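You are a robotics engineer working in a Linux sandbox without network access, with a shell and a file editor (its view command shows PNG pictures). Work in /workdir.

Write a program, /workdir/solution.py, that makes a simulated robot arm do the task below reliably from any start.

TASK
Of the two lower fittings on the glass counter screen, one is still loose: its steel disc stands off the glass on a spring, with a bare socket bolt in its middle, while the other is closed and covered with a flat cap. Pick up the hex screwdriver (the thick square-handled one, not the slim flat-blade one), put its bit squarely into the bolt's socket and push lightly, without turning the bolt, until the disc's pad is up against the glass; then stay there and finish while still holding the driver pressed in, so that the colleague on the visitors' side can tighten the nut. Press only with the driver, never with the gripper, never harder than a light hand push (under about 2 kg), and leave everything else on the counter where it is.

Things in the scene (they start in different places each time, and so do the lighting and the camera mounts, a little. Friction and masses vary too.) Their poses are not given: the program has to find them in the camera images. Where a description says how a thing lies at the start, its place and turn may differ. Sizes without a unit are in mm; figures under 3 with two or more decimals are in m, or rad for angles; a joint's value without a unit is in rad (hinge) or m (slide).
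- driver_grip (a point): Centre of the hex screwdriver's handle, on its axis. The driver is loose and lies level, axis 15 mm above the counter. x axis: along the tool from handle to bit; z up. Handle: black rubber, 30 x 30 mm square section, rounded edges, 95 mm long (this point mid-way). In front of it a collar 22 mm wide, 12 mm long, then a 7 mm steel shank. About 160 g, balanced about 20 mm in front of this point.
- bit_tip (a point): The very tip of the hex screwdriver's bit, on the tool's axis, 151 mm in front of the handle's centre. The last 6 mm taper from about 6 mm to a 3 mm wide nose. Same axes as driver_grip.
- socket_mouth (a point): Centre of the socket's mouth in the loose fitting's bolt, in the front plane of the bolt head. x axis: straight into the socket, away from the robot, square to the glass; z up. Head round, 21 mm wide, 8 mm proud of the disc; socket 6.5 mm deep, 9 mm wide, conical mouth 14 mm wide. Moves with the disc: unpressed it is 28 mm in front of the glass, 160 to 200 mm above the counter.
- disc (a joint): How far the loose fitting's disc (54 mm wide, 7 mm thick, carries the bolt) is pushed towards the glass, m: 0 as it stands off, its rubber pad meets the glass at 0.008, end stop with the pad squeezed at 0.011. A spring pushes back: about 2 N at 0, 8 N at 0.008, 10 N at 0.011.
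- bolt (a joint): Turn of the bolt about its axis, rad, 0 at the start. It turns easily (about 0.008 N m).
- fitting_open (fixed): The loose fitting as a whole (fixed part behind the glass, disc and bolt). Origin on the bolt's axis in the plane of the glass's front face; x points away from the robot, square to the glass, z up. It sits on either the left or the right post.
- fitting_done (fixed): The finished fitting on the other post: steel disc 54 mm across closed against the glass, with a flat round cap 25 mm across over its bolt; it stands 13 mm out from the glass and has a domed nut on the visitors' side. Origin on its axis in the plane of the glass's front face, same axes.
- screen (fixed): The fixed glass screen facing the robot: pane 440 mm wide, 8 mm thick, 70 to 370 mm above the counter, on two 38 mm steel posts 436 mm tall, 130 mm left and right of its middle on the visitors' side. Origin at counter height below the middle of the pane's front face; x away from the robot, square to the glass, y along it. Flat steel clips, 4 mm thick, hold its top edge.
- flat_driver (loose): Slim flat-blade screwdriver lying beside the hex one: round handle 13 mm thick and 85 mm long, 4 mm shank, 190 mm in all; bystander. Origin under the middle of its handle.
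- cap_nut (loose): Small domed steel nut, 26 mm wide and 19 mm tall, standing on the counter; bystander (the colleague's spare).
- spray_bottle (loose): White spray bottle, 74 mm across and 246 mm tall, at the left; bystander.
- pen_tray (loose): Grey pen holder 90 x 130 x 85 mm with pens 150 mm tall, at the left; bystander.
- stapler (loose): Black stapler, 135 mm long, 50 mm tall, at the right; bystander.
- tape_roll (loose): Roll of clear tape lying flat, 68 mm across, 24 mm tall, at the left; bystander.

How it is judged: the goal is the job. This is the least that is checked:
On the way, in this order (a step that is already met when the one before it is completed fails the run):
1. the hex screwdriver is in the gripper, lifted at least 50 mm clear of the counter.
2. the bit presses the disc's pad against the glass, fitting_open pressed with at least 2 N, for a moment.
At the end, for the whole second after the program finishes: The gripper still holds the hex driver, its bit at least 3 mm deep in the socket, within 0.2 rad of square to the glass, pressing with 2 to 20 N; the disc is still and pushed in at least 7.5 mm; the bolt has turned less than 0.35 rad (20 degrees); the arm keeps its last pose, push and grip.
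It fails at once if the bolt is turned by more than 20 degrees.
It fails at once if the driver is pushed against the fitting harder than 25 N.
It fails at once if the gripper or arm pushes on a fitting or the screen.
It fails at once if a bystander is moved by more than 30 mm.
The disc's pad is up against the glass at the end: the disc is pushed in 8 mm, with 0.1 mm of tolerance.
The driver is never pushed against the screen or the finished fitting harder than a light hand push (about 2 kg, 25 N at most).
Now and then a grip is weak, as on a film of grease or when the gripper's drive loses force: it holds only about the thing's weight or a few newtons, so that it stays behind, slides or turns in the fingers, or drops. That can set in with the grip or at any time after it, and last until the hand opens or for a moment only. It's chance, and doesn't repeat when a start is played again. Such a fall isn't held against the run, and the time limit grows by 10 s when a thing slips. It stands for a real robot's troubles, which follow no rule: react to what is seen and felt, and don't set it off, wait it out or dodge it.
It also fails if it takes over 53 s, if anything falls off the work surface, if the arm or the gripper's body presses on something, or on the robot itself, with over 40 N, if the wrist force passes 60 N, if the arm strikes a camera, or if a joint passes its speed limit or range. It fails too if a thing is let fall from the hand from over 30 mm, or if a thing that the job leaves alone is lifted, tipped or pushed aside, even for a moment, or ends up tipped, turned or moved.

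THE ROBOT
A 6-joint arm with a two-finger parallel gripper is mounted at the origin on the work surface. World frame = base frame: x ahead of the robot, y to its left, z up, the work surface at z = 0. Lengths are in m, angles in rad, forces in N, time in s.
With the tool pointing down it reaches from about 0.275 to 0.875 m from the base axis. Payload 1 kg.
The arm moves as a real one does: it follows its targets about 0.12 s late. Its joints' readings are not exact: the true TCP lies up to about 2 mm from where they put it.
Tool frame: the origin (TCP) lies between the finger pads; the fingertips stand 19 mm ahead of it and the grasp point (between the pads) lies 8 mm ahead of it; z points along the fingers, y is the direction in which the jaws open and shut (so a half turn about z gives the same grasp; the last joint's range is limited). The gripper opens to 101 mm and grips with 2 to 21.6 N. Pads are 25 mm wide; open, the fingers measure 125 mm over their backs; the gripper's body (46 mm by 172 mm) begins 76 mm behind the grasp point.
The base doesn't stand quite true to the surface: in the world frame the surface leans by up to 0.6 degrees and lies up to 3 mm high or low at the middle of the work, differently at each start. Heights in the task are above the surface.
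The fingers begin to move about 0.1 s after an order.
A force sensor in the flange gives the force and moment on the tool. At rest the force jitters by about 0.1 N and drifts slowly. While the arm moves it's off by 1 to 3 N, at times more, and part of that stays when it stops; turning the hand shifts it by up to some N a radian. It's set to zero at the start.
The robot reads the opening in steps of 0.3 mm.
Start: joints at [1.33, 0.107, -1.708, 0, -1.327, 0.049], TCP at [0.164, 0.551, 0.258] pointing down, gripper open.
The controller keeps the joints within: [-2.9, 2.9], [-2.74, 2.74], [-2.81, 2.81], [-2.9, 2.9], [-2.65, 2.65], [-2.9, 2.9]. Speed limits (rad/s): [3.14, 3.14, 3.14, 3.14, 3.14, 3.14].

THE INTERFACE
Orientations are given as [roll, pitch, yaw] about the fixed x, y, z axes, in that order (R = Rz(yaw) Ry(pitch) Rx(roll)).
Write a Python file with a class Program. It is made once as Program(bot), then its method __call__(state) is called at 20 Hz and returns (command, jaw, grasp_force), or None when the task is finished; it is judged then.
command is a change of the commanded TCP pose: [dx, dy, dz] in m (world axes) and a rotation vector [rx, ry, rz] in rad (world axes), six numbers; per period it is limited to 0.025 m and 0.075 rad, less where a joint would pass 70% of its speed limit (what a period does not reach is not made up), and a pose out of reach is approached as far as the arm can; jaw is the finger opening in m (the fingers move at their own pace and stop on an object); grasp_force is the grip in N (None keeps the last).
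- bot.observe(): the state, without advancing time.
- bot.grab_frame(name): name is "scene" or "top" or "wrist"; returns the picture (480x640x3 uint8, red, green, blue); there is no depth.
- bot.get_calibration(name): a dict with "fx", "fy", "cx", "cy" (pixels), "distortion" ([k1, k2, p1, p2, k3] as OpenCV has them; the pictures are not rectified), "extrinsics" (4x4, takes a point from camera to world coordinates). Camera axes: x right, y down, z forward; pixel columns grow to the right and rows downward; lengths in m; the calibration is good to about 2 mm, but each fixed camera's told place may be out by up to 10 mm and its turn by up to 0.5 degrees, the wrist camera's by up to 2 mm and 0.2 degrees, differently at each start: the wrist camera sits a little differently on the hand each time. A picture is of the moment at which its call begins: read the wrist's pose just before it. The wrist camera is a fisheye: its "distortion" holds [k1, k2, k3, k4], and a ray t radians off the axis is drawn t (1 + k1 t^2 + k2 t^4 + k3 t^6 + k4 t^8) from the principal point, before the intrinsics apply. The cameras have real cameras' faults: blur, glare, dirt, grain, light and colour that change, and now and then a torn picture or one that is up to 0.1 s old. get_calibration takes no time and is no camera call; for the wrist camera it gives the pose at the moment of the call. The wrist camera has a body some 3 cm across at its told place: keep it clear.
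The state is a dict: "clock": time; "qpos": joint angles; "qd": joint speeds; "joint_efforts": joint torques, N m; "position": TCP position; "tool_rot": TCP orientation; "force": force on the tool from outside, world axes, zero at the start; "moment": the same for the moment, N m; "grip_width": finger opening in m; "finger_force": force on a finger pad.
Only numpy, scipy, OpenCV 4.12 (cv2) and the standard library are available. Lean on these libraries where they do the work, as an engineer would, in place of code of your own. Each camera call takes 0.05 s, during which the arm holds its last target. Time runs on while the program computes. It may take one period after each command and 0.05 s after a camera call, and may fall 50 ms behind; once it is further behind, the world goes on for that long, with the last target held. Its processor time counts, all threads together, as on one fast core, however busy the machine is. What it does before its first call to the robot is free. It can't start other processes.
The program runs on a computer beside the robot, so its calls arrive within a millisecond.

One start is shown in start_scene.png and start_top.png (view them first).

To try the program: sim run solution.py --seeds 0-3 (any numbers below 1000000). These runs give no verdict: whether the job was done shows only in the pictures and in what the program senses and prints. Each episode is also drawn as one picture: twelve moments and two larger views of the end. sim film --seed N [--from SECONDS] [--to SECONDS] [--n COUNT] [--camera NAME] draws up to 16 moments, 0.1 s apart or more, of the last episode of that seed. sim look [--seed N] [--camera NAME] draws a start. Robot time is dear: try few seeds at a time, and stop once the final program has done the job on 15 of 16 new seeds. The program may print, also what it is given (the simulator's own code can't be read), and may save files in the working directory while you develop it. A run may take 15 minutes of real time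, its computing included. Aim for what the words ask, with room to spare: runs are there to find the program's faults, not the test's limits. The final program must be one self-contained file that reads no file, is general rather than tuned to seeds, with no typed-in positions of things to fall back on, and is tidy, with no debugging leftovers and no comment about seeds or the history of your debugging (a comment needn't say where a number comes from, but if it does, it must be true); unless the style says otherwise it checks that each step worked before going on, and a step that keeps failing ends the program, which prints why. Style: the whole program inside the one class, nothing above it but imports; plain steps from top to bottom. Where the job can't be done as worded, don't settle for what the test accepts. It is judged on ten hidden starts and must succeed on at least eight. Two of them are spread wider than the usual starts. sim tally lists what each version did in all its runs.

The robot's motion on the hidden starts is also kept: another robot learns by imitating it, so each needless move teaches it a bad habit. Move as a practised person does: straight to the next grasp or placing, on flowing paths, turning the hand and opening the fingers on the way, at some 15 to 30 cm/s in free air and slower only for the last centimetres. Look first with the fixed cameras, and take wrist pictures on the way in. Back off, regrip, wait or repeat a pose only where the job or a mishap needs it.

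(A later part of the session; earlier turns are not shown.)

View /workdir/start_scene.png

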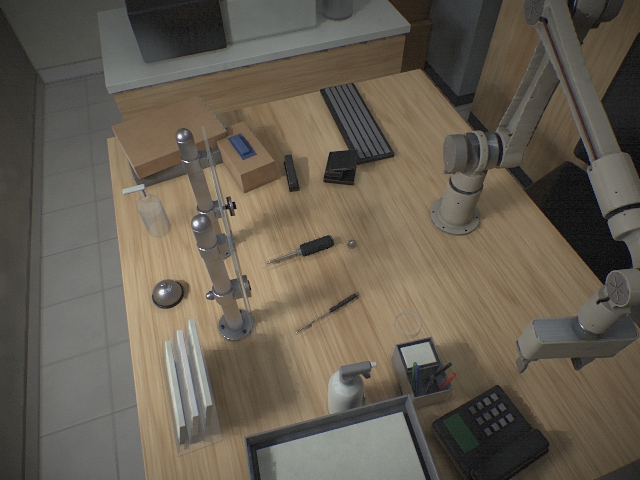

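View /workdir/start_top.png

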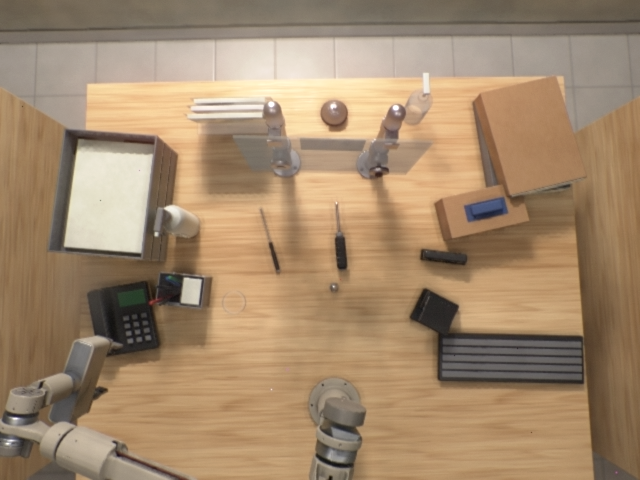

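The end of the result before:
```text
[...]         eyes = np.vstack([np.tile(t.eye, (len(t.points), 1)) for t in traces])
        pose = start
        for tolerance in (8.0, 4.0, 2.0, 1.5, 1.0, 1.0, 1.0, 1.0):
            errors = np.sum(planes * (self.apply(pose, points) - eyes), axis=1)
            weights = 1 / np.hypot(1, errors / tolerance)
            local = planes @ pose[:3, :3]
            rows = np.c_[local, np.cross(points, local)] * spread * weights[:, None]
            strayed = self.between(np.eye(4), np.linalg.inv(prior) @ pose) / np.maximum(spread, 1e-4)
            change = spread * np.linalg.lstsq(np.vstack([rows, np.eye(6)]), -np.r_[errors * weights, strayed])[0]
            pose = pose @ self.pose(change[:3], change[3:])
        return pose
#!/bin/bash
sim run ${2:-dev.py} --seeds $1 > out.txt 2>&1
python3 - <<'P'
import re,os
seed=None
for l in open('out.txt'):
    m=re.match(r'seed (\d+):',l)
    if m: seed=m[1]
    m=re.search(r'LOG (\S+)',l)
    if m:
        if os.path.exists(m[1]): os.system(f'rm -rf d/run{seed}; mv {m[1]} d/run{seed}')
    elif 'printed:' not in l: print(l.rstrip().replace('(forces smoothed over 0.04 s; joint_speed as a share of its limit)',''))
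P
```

```bash
cd /workdir && md5sum solution.py && sim run solution.py --seeds 200-207 2>&1 | tee final1.txt
```

```text
fa8b393a40a9130db92ae134f805e059  solution.py
seed 200: ran (12.67 s, 0.62 s of it while the program computed)
  peaks (forces smoothed over 0.04 s; joint_speed as a share of its limit): {'wrist_N': 11.74, 'joint_speed': 0.4}
  printed:
    Holding the disc against the glass with 11.8 N; the bit is 17.8 mm past the socket's unpressed mouth.
seed 201: ran (12.09 s, 0.59 s of it while the program computed)
  peaks (forces smoothed over 0.04 s; joint_speed as a share of its limit): {'wrist_N': 12.03, 'joint_speed': 0.36}
  printed:
    Holding the disc against the glass with 11.4 N; the bit is 17.5 mm past the socket's unpressed mouth.
seed 202: ran (11.82 s, 0.68 s of it while the program computed)
  peaks (forces smoothed over 0.04 s; joint_speed as a share of its limit): {'wrist_N': 11.89, 'joint_speed': 0.31}
  printed:
    Holding the disc against the glass with 11.3 N; the bit is 17.7 mm past the socket's unpressed mouth.
seed 203: ran (12.61 s, 0.56 s of it while the program computed)
  peaks (forces smoothed over 0.04 s; joint_speed as a share of its limit): {'wrist_N': 12.16, 'joint_speed': 0.37}
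  printed:
    Holding the disc against the glass with 12.2 N; the bit is 16.3 mm past the socket's unpressed mouth.
seed 204: ran (11.52 s, 0.57 s of it while the program computed)
  peaks (forces smoothed over 0.04 s; joint_speed as a share of its limit): {'wrist_N': 11.97, 'joint_speed': 0.34}
  printed:
    Holding the disc against the glass with 11.3 N; the bit is 17.3 mm past the socket's unpressed mouth.
seed 205: ran (11.63 s, 0.58 s of it while the program computed)
  peaks (forces smoothed over 0.04 s; joint_speed as a share of its limit): {'wrist_N': 12.76, 'joint_speed': 0.39}
  printed:
    Holding the disc against the glass with 11.9 N; the bit is 16.8 mm past the socket's unpressed mouth.
seed 206: ran (11.97 s, 0.62 s of it while the program computed)
  peaks (forces smoothed over 0.04 s; joint_speed as a share of its limit): {'wrist_N': 11.71, 'joint_speed': 0.52}
  printed:
    Holding the disc against the glass with 11.4 N; the bit is 17.2 mm past the socket's unpressed mouth.
seed 207: ran (12.12 s, 0.57 s of it while the program computed)
  peaks (forces smoothed over 0.04 s; joint_speed as a share of its limit): {'wrist_N': 12.17, 'joint_speed': 0.54}
  printed:
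    Holding the disc against the glass with 12.3 N; the bit is 18.9 mm past the socket's unpressed mouth.
seed 200 drawn, picture: /workdir/pics/film_121_200.png
seed 201 drawn, picture: /workdir/pics/film_121_201.png
seed 202 drawn, picture: /workdir/pics/film_121_202.png
seed 203 drawn, picture: /workdir/pics/film_121_203.png
seed 204 drawn, picture: /workdir/pics/film_121_204.png
seed 205 drawn, picture: /workdir/pics/film_121_205.png
seed 206 drawn, picture: /workdir/pics/film_121_206.png
seed 207 drawn, picture: /workdir/pics/film_121_207.png
8 run
```

```bash
cd /workdir && sim run solution.py --seeds 208-215 2>&1 | tee final2.txt
```

View /workdir/pics/film_121_203.png

```text
seed 208: ran (12.2 s, 0.6 s of it while the program computed)
  peaks (forces smoothed over 0.04 s; joint_speed as a share of its limit): {'wrist_N': 11.68, 'joint_speed': 0.37}
  printed:
    Holding the disc against the glass with 11.7 N; the bit is 18.3 mm past the socket's unpressed mouth.
seed 209: ran (11.87 s, 0.57 s of it while the program computed)
  peaks (forces smoothed over 0.04 s; joint_speed as a share of its limit): {'wrist_N': 12.09, 'joint_speed': 0.36}
  printed:
    Holding the disc against the glass with 11.3 N; the bit is 17.0 mm past the socket's unpressed mouth.
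seed 210: ran (11.95 s, 0.55 s of it while the program computed)
  peaks (forces smoothed over 0.04 s; joint_speed as a share of its limit): {'wrist_N': 12.47, 'joint_speed': 0.39}
  printed:
    Holding the disc against the glass with 11.5 N; the bit is 18.2 mm past the socket's unpressed mouth.
seed 211: ran (11.58 s, 0.58 s of it while the program computed)
  peaks (forces smoothed over 0.04 s; joint_speed as a share of its limit): {'wrist_N': 12.36, 'joint_speed': 0.29}
  printed:
    Holding the disc against the glass with 11.3 N; the bit is 17.6 mm past the socket's unpressed mouth.
seed 212: ran (11.74 s, 0.54 s of it while the program computed)
  peaks (forces smoothed over 0.04 s; joint_speed as a share of its limit): {'wrist_N': 12.27, 'joint_speed': 0.37}
  printed:
    Holding the disc against the glass with 11.7 N; the bit is 16.5 mm past the socket's unpressed mouth.
seed 213: ran (12.2 s, 0.5 s of it while the program computed)
  peaks (forces smoothed over 0.04 s; joint_speed as a share of its limit): {'wrist_N': 12.55, 'joint_speed': 0.37}
  printed:
    Holding the disc against the glass with 12.4 N; the bit is 16.7 mm past the socket's unpressed mouth.
seed 214: ran (12.23 s, 0.58 s of it while the program computed)
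  peaks (forces smoothed over 0.04 s; joint_speed as a share of its limit): {'wrist_N': 12.39, 'joint_speed': 0.32}
  printed:
    Holding the disc against the glass with 11.8 N; the bit is 16.9 mm past the socket's unpressed mouth.
seed 215: ran (11.9 s, 0.6 s of it while the program computed)
  peaks (forces smoothed over 0.04 s; joint_speed as a share of its limit): {'wrist_N': 12.39, 'joint_speed': 0.36}
  printed:
    Holding the disc against the glass with 11.5 N; the bit is 16.6 mm past the socket's unpressed mouth.
seed 208 drawn, picture: /workdir/pics/film_129_208.png
seed 209 drawn, picture: /workdir/pics/film_129_209.png
seed 210 drawn, picture: /workdir/pics/film_129_210.png
seed 211 drawn, picture: /workdir/pics/film_129_211.png
seed 212 drawn, picture: /workdir/pics/film_129_212.png
seed 213 drawn, picture: /workdir/pics/film_129_213.png
seed 214 drawn, picture: /workdir/pics/film_129_214.png
seed 215 drawn, picture: /workdir/pics/film_129_215.png
8 run
```

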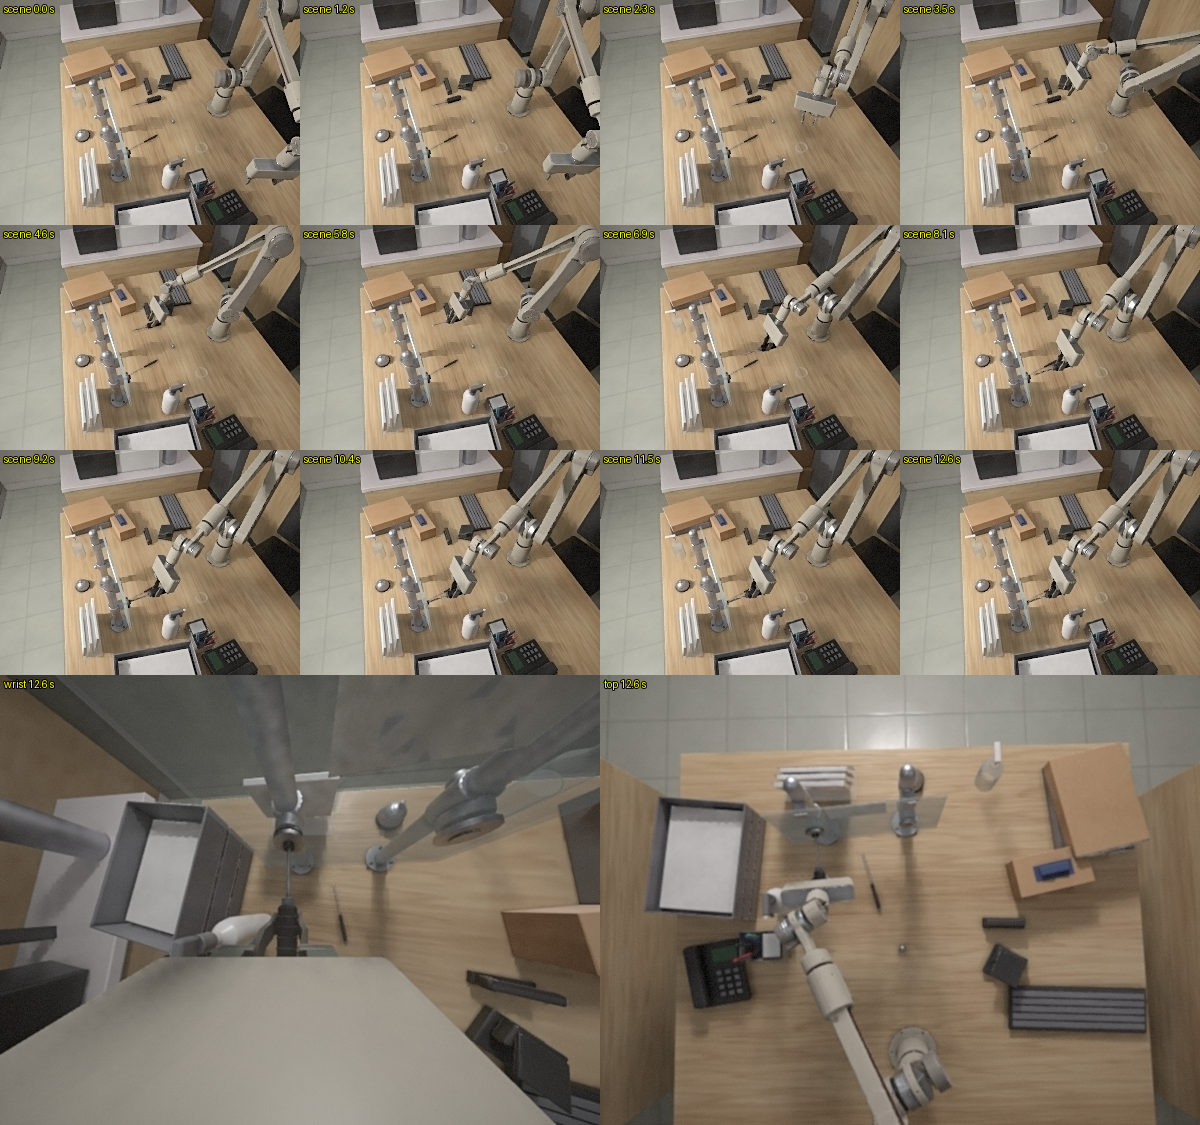

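```bash
cd /workdir && python3 - <<'P'
import cv2,glob,numpy as np
t=[]
for s in range(200,216):
    im=cv2.imread(glob.glob(f'pics/film_12[19]_{s}.png')[0])
    c=cv2.resize(im[675+115:675+265,215:365],(330,330),interpolation=cv2.INTER_CUBIC)
    cv2.putText(c,str(s),(4,20),0,0.7,(0,255,255),2); t.append(c)
cv2.imwrite('ends.png',np.vstack([np.hstack(t[i:i+4]) for i in range(0,16,4)]))
t=[]
for s in range(200,216):
    im=cv2.imread(glob.glob(f'pics/film_12[19]_{s}.png')[0])
    a=im[0:225,0:300].astype(float); b=im[450:675,900:1200].astype(float)
    a=cv2.GaussianBlur(a,(0,0),.8);b=cv2.GaussianBlur(b,(0,0),.8)
    b*=np.median(a/(b+1e-3),axis=(0,1))
    d=np.clip(128+1.5*(b-a),0,255).astype(np.uint8); d=cv2.resize(d,(400,300))
    cv2.putText(d,str(s),(4,290),0,0.7,(0,255,255),2); t.append(d)
cv2.imwrite('diffs.png',np.vstack([np.hstack(t[i:i+4]) for i in range(0,16,4)]))
P
sim tally | tail -30; md5sum solution.py
```

View /workdir/ends.png

View /workdir/diffs.png

```text
versions 1-8: 80 runs
version 9, f_stay.py: 1 runs, on seeds 23; peak wrist force 12 N, highest fall 0 mm, largest shift of a thing to be left alone 0 mm
version 10, f_dropmid.py: 1 runs, on seeds 24; peak wrist force 5 N, highest fall 0 mm, largest shift of a thing to be left alone 0 mm
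version 11, f_dropend.py: 1 runs, on seeds 25; peak wrist force 12 N, highest fall 142 mm, largest shift of a thing to be left alone 67 mm
version 12, f_low.py: 1 runs, on seeds 26; peak wrist force 12 N, highest fall 0 mm, largest shift of a thing to be left alone 0 mm
version 13, f_drive.py: 1 runs, on seeds 27; peak wrist force 12 N, highest fall 0 mm, largest shift of a thing to be left alone 0 mm
version 14, f_dropmid.py: 4 runs, on seeds 24,29-30; peak wrist force 22 N, highest fall 94 mm, largest shift of a thing to be left alone 123 mm
version 15, f_side.py: 1 runs, on seeds 12; peak wrist force 12 N, highest fall 0 mm, largest shift of a thing to be left alone 0 mm
version 16, dev.py: 19 runs, on seeds 17,21,28,39,41,45,47,100-111; peak wrist force 14 N, highest fall 0 mm, largest shift of a thing to be left alone 0 mm
version 17, f_dropend.py: 1 runs, on seeds 33; peak wrist force 12 N, highest fall 134 mm, largest shift of a thing to be left alone 137 mm
version 18, f_high.py: 1 runs, on seeds 34; peak wrist force 12 N, highest fall 0 mm, largest shift of a thing to be left alone 0 mm
version 19, f_grease.py: 2 runs, on seeds 15; peak wrist force 12 N, highest fall 0 mm, largest shift of a thing to be left alone 0 mm
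version 20, solution.py as it stands: 16 runs, on seeds 200-215; peak wrist force 13 N, highest fall 0 mm, largest shift of a thing to be left alone 0 mm
fa8b393a40a9130db92ae134f805e059  solution.py
```

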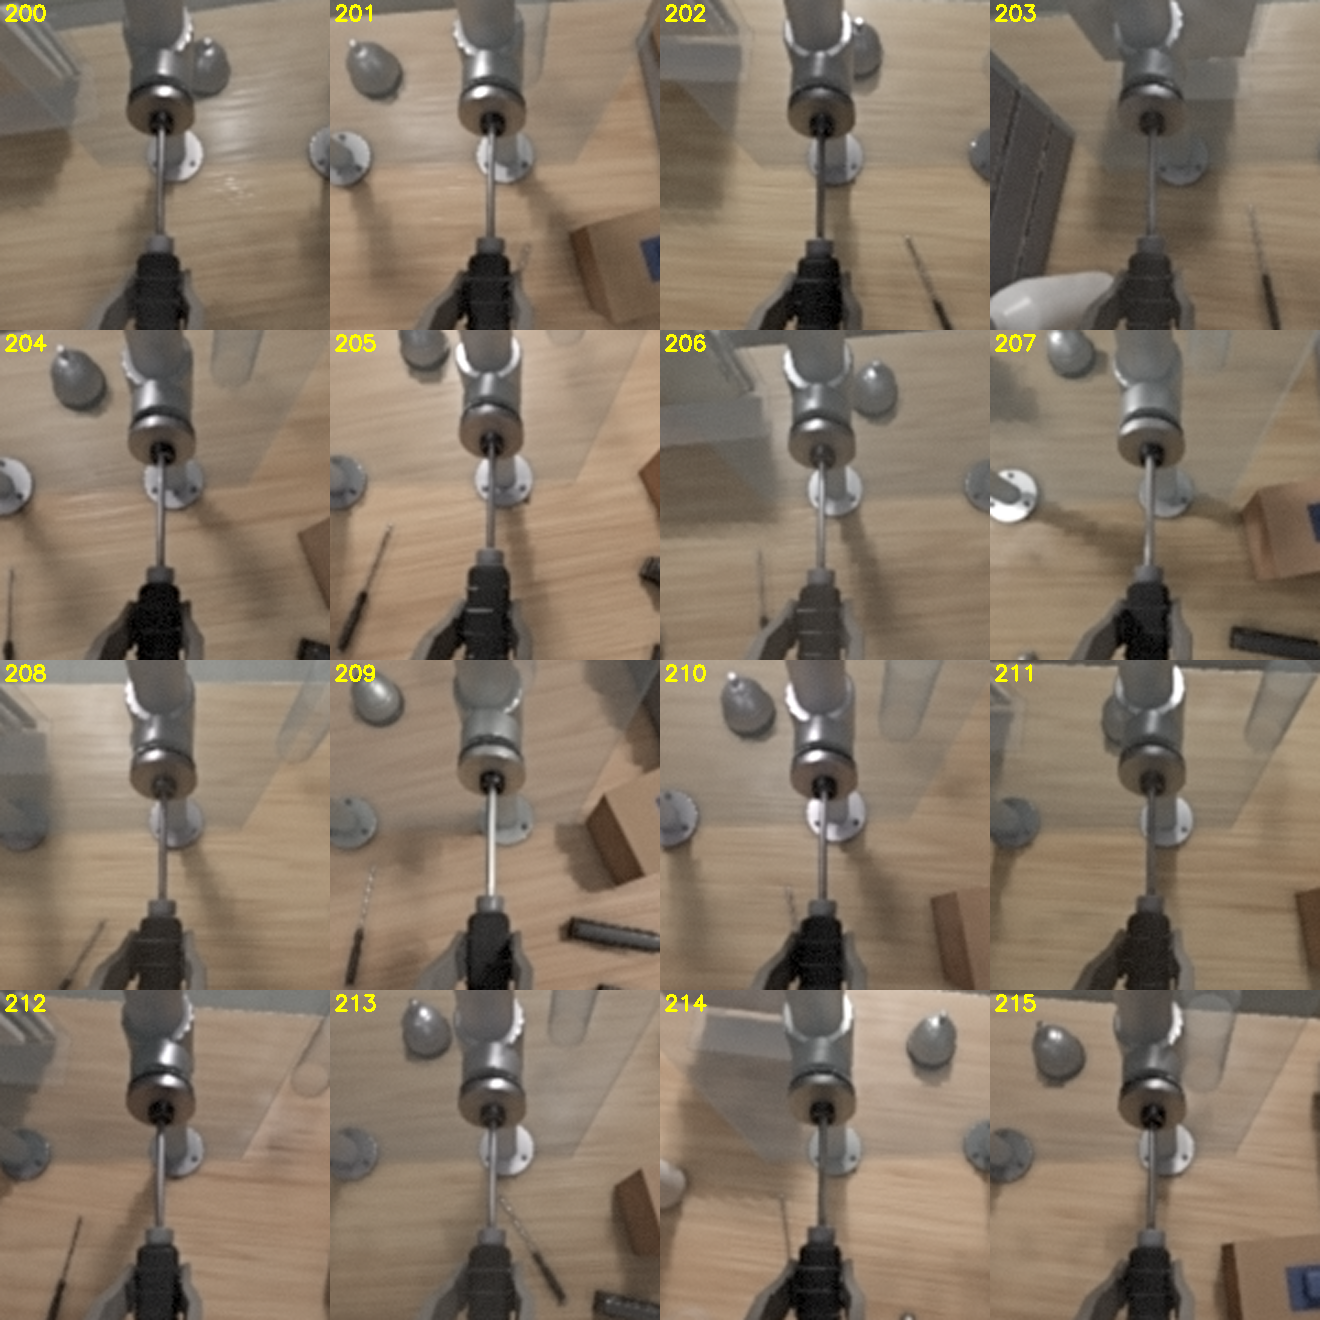

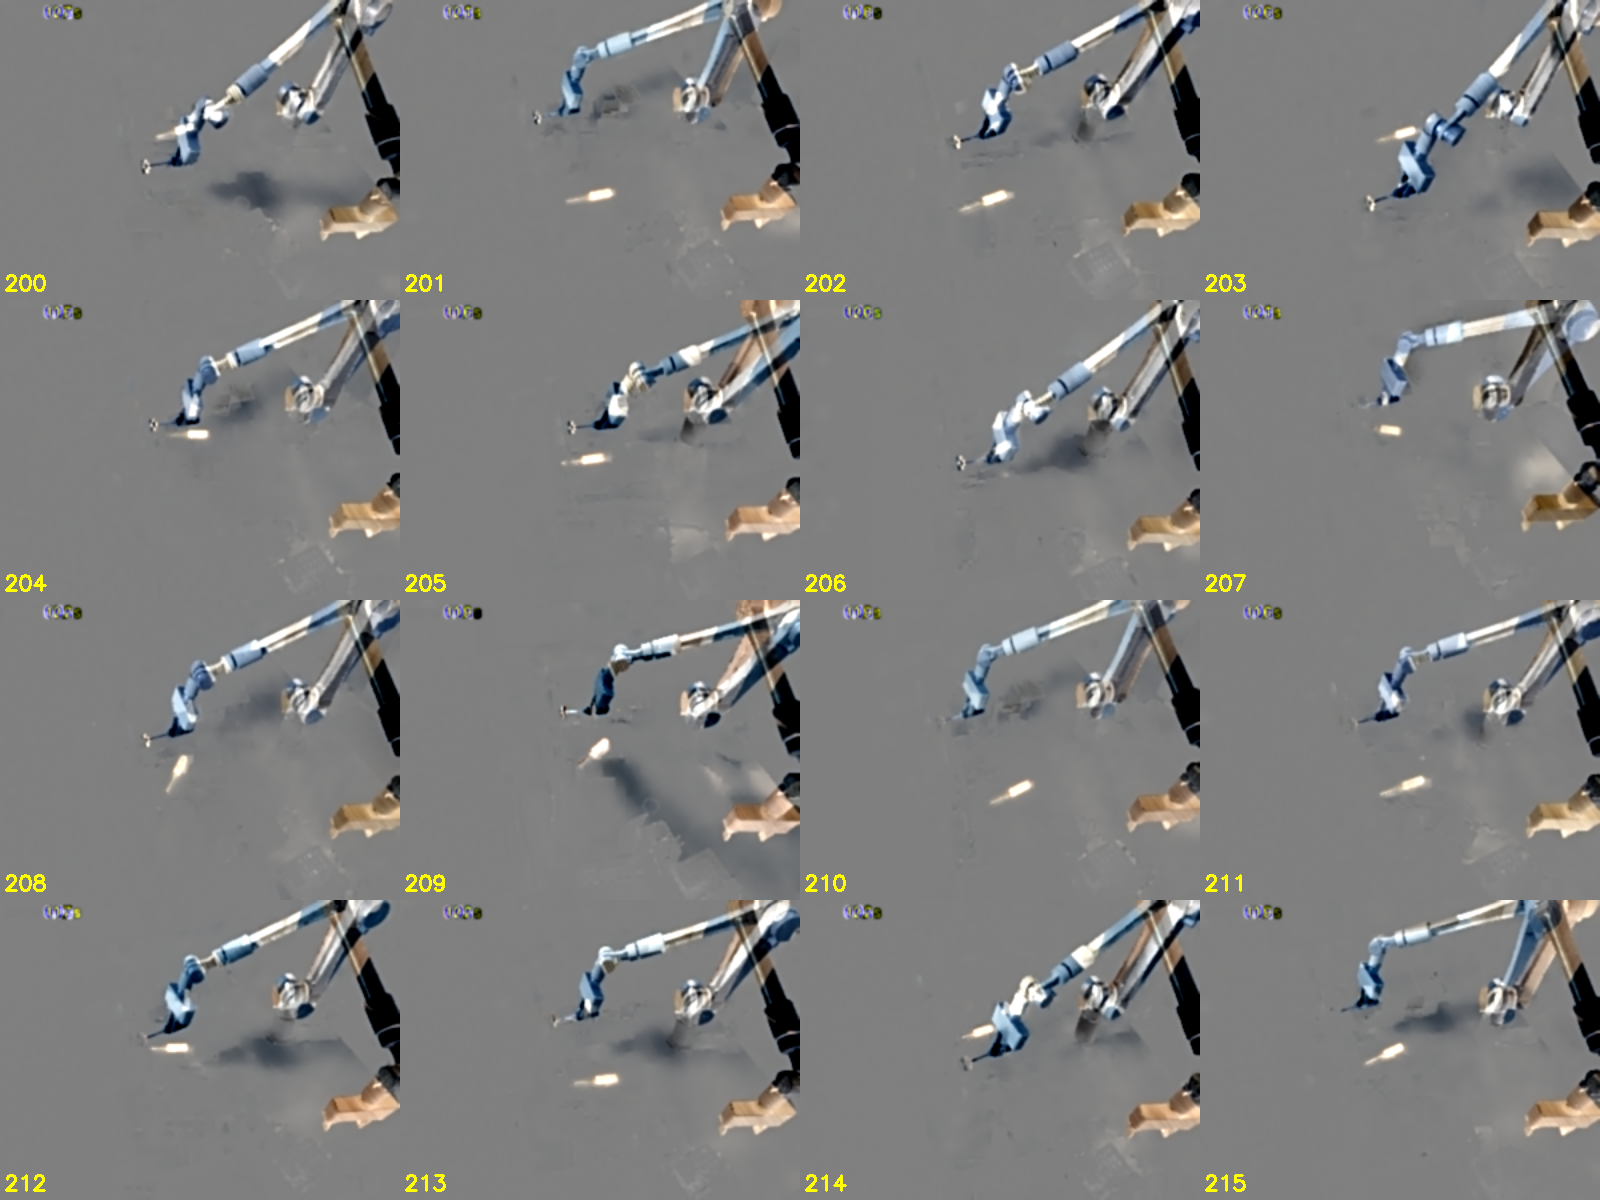

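```bash
cd /workdir && sim tally --help 2>&1 | head; ls -t pics | grep -E '_(24|25|29|30|33)\.png' | head -20; cat f_dropend.py f_dropmid.py | head -60
```

```bash
cd /workdir && sim film --seed 33 --from 7 --to 14 --n 16 --camera scene; sim film --seed 25 --from 7 --to 14 --n 16 --camera scene
```

```text
usage: sim tally [-h] [program]

positional arguments:
  program

options:
  -h, --help  show this help message and exit
film_98_33.png
film_97_30.png
film_97_29.png
film_97_24.png
film_86_24.png
film_83_25.png
film_82_24.png
exec(open('/workdir/dev.py').read())
Base=Program
MODE='dropend'
class Program(Base):
    on=True;t0=None
    def aim_at(s,side):
        super().aim_at(side)
        if MODE=='low': s.mouth[2,3]-=.008
        if MODE=='high': s.mouth[2,3]+=.008
    def __call__(s,st):
        st=dict(st);z=st['position'][2]
        if s.on and s.jaw==0 and MODE in('grease','stay') and st['grip_width']<.032: st['finger_force']=21.
        r=super().__call__(st)
        if r is None or not s.on: return r
        c,j,g=r
        if s.phase=='recover' and j>0: s.on=False
        if MODE=='grease' and j==0: g=2.
        if MODE=='drive' and s.phase=='carry_to_socket' and z>.09 or MODE=='drive' and s.t0: g=2.;s.t0=1
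        if MODE=='stay' and j==0 and z<.05: j=.0315
        if MODE in('dropmid','dropend'):
            if s.t0 is None and (MODE=='dropmid' and s.phase=='carry_to_socket' and z>.12 or s.phase=='press'): s.t0=st['clock']
            if s.t0 and st['clock']-s.t0<.2: j=.036
        return c,j,g
exec(open('/workdir/dev.py').read())
Base=Program
MODE='dropmid'
class Program(Base):
    on=True;t0=None
    def aim_at(s,side):
        super().aim_at(side)
        if MODE=='low': s.mouth[2,3]-=.008
        if MODE=='high': s.mouth[2,3]+=.008
    def __call__(s,st):
        st=dict(st);z=st['position'][2]
        if s.on and s.jaw==0 and MODE in('grease','stay') and st['grip_width']<.032: st['finger_force']=21.
        r=super().__call__(st)
        if r is None or not s.on: return r
        c,j,g=r
        if s.phase=='recover' and j>0: s.on=False
        if MODE=='grease' and j==0: g=2.
        if MODE=='drive' and s.phase=='carry_to_socket' and z>.09 or MODE=='drive' and s.t0: g=2.;s.t0=1
        if MODE=='stay' and j==0 and z<.05: j=.0315
        if MODE in('dropmid','dropend'):
            if s.t0 is None and (MODE=='dropmid' and s.phase=='carry_to_socket' and z>.12 or s.phase=='press'): s.t0=st['clock']
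            if s.t0 and st['clock']-s.t0<.2: j=.036
        return c,j,g
```

```text
picture: /workdir/pics/part_0_33.png
picture: /workdir/pics/part_1_25.png
```

View /workdir/pics/part_0_33.png

View /workdir/pics/part_1_25.png

```bash
cd /workdir && for p in solution.py dev.py; do sim tally $p; done | head -40
```

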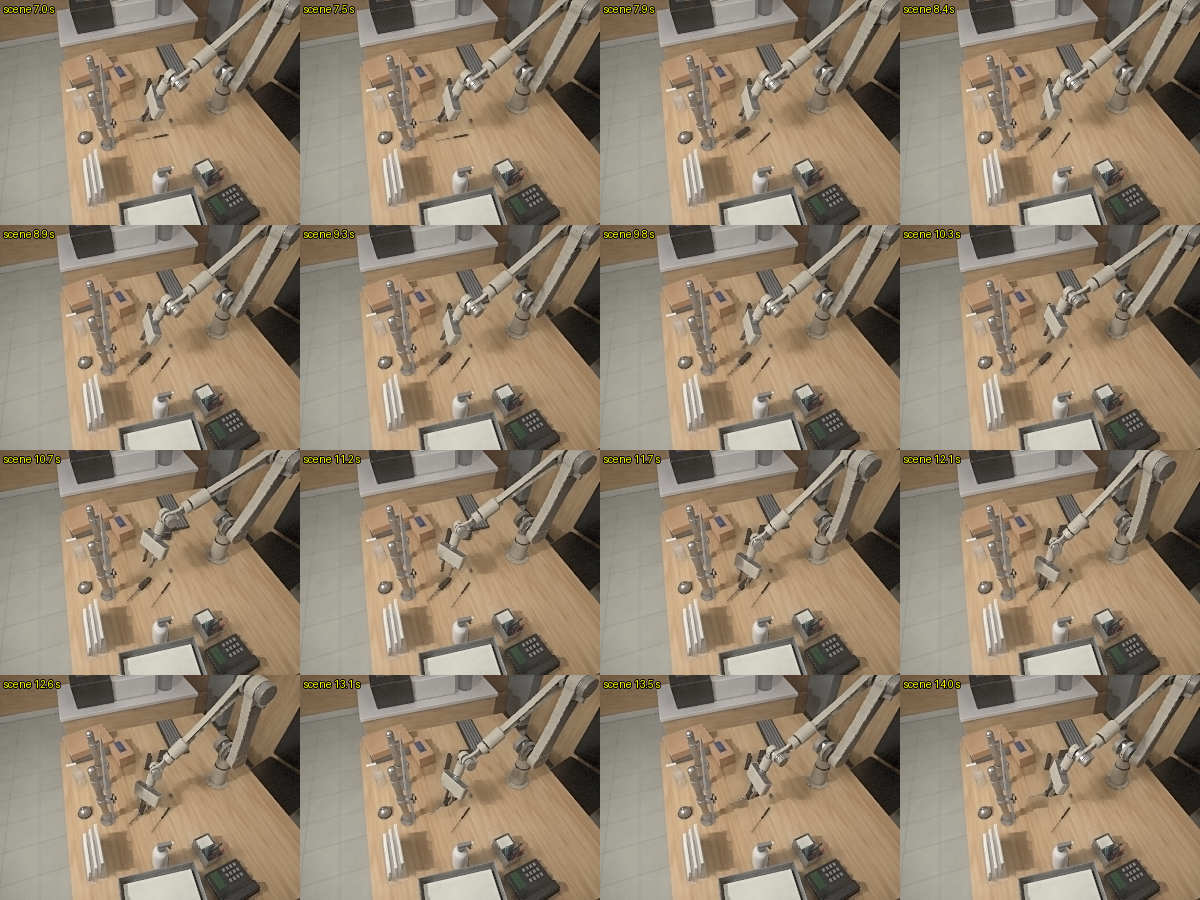

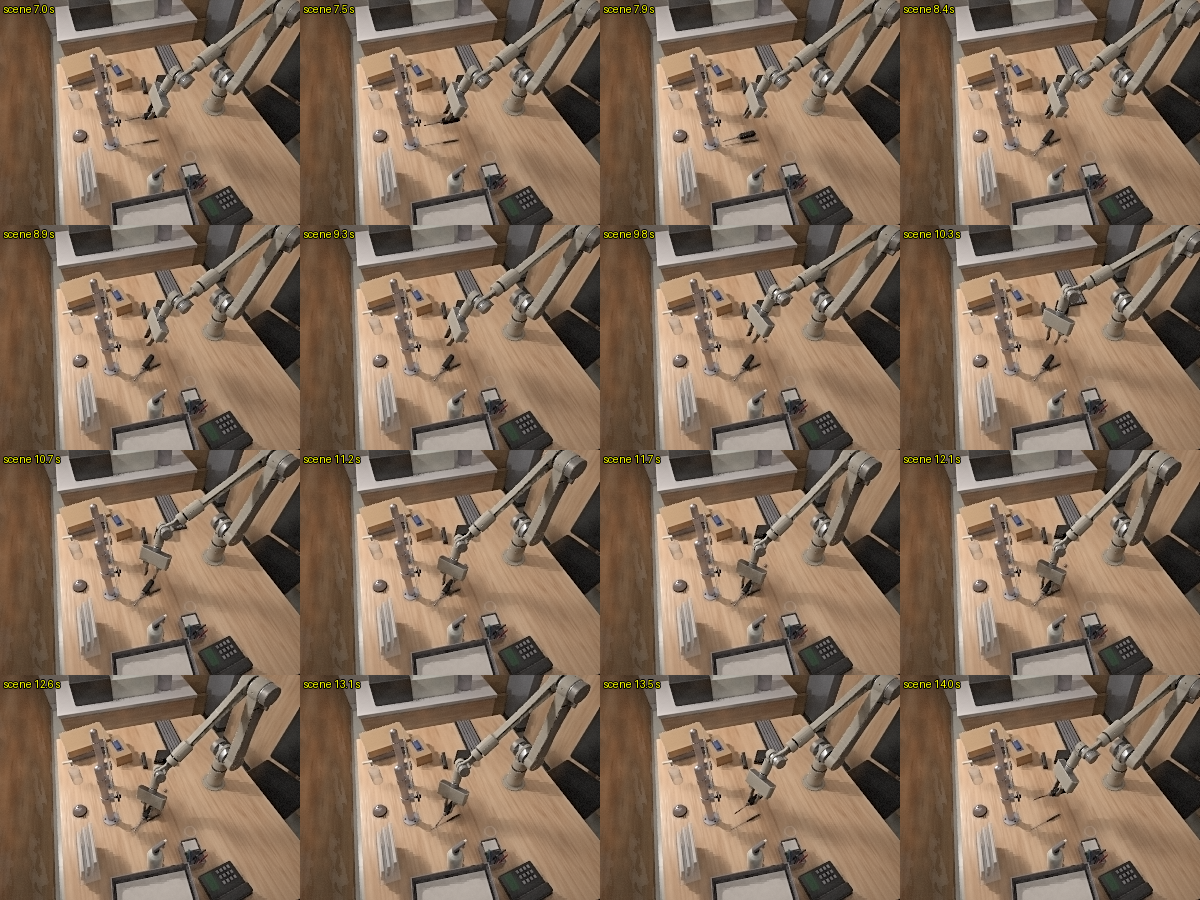

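```text
versions 1-8: 80 runs
version 9, f_stay.py: 1 runs, on seeds 23; peak wrist force 12 N, highest fall 0 mm, largest shift of a thing to be left alone 0 mm
version 10, f_dropmid.py: 1 runs, on seeds 24; peak wrist force 5 N, highest fall 0 mm, largest shift of a thing to be left alone 0 mm
version 11, f_dropend.py: 1 runs, on seeds 25; peak wrist force 12 N, highest fall 142 mm, largest shift of a thing to be left alone 67 mm
version 12, f_low.py: 1 runs, on seeds 26; peak wrist force 12 N, highest fall 0 mm, largest shift of a thing to be left alone 0 mm
version 13, f_drive.py: 1 runs, on seeds 27; peak wrist force 12 N, highest fall 0 mm, largest shift of a thing to be left alone 0 mm
version 14, f_dropmid.py: 4 runs, on seeds 24,29-30; peak wrist force 22 N, highest fall 94 mm, largest shift of a thing to be left alone 123 mm
version 15, f_side.py: 1 runs, on seeds 12; peak wrist force 12 N, highest fall 0 mm, largest shift of a thing to be left alone 0 mm
version 16, dev.py: 19 runs, on seeds 17,21,28,39,41,45,47,100-111; peak wrist force 14 N, highest fall 0 mm, largest shift of a thing to be left alone 0 mm
version 17, f_dropend.py: 1 runs, on seeds 33; peak wrist force 12 N, highest fall 134 mm, largest shift of a thing to be left alone 137 mm
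version 18, f_high.py: 1 runs, on seeds 34; peak wrist force 12 N, highest fall 0 mm, largest shift of a thing to be left alone 0 mm
version 19, f_grease.py: 2 runs, on seeds 15; peak wrist force 12 N, highest fall 0 mm, largest shift of a thing to be left alone 0 mm
version 20, solution.py as it stands: 16 runs, on seeds 200-215; peak wrist force 13 N, highest fall 0 mm, largest shift of a thing to be left alone 0 mm
versions 1-8: 80 runs
version 9, f_stay.py: 1 runs, on seeds 23; peak wrist force 12 N, highest fall 0 mm, largest shift of a thing to be left alone 0 mm
version 10, f_dropmid.py: 1 runs, on seeds 24; peak wrist force 5 N, highest fall 0 mm, largest shift of a thing to be left alone 0 mm
version 11, f_dropend.py: 1 runs, on seeds 25; peak wrist force 12 N, highest fall 142 mm, largest shift of a thing to be left alone 67 mm
version 12, f_low.py: 1 runs, on seeds 26; peak wrist force 12 N, highest fall 0 mm, largest shift of a thing to be left alone 0 mm
version 13, f_drive.py: 1 runs, on seeds 27; peak wrist force 12 N, highest fall 0 mm, largest shift of a thing to be left alone 0 mm
version 14, f_dropmid.py: 4 runs, on seeds 24,29-30; peak wrist force 22 N, highest fall 94 mm, largest shift of a thing to be left alone 123 mm
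version 15, f_side.py: 1 runs, on seeds 12; peak wrist force 12 N, highest fall 0 mm, largest shift of a thing to be left alone 0 mm
version 16, dev.py as it stands: 19 runs, on seeds 17,21,28,39,41,45,47,100-111; peak wrist force 14 N, highest fall 0 mm, largest shift of a thing to be left alone 0 mm
version 17, f_dropend.py: 1 runs, on seeds 33; peak wrist force 12 N, highest fall 134 mm, largest shift of a thing to be left alone 137 mm
version 18, f_high.py: 1 runs, on seeds 34; peak wrist force 12 N, highest fall 0 mm, largest shift of a thing to be left alone 0 mm
version 19, f_grease.py: 2 runs, on seeds 15; peak wrist force 12 N, highest fall 0 mm, largest shift of a thing to be left alone 0 mm
version 20, solution.py: 16 runs, on seeds 200-215; peak wrist force 13 N, highest fall 0 mm, largest shift of a thing to be left alone 0 mm
```

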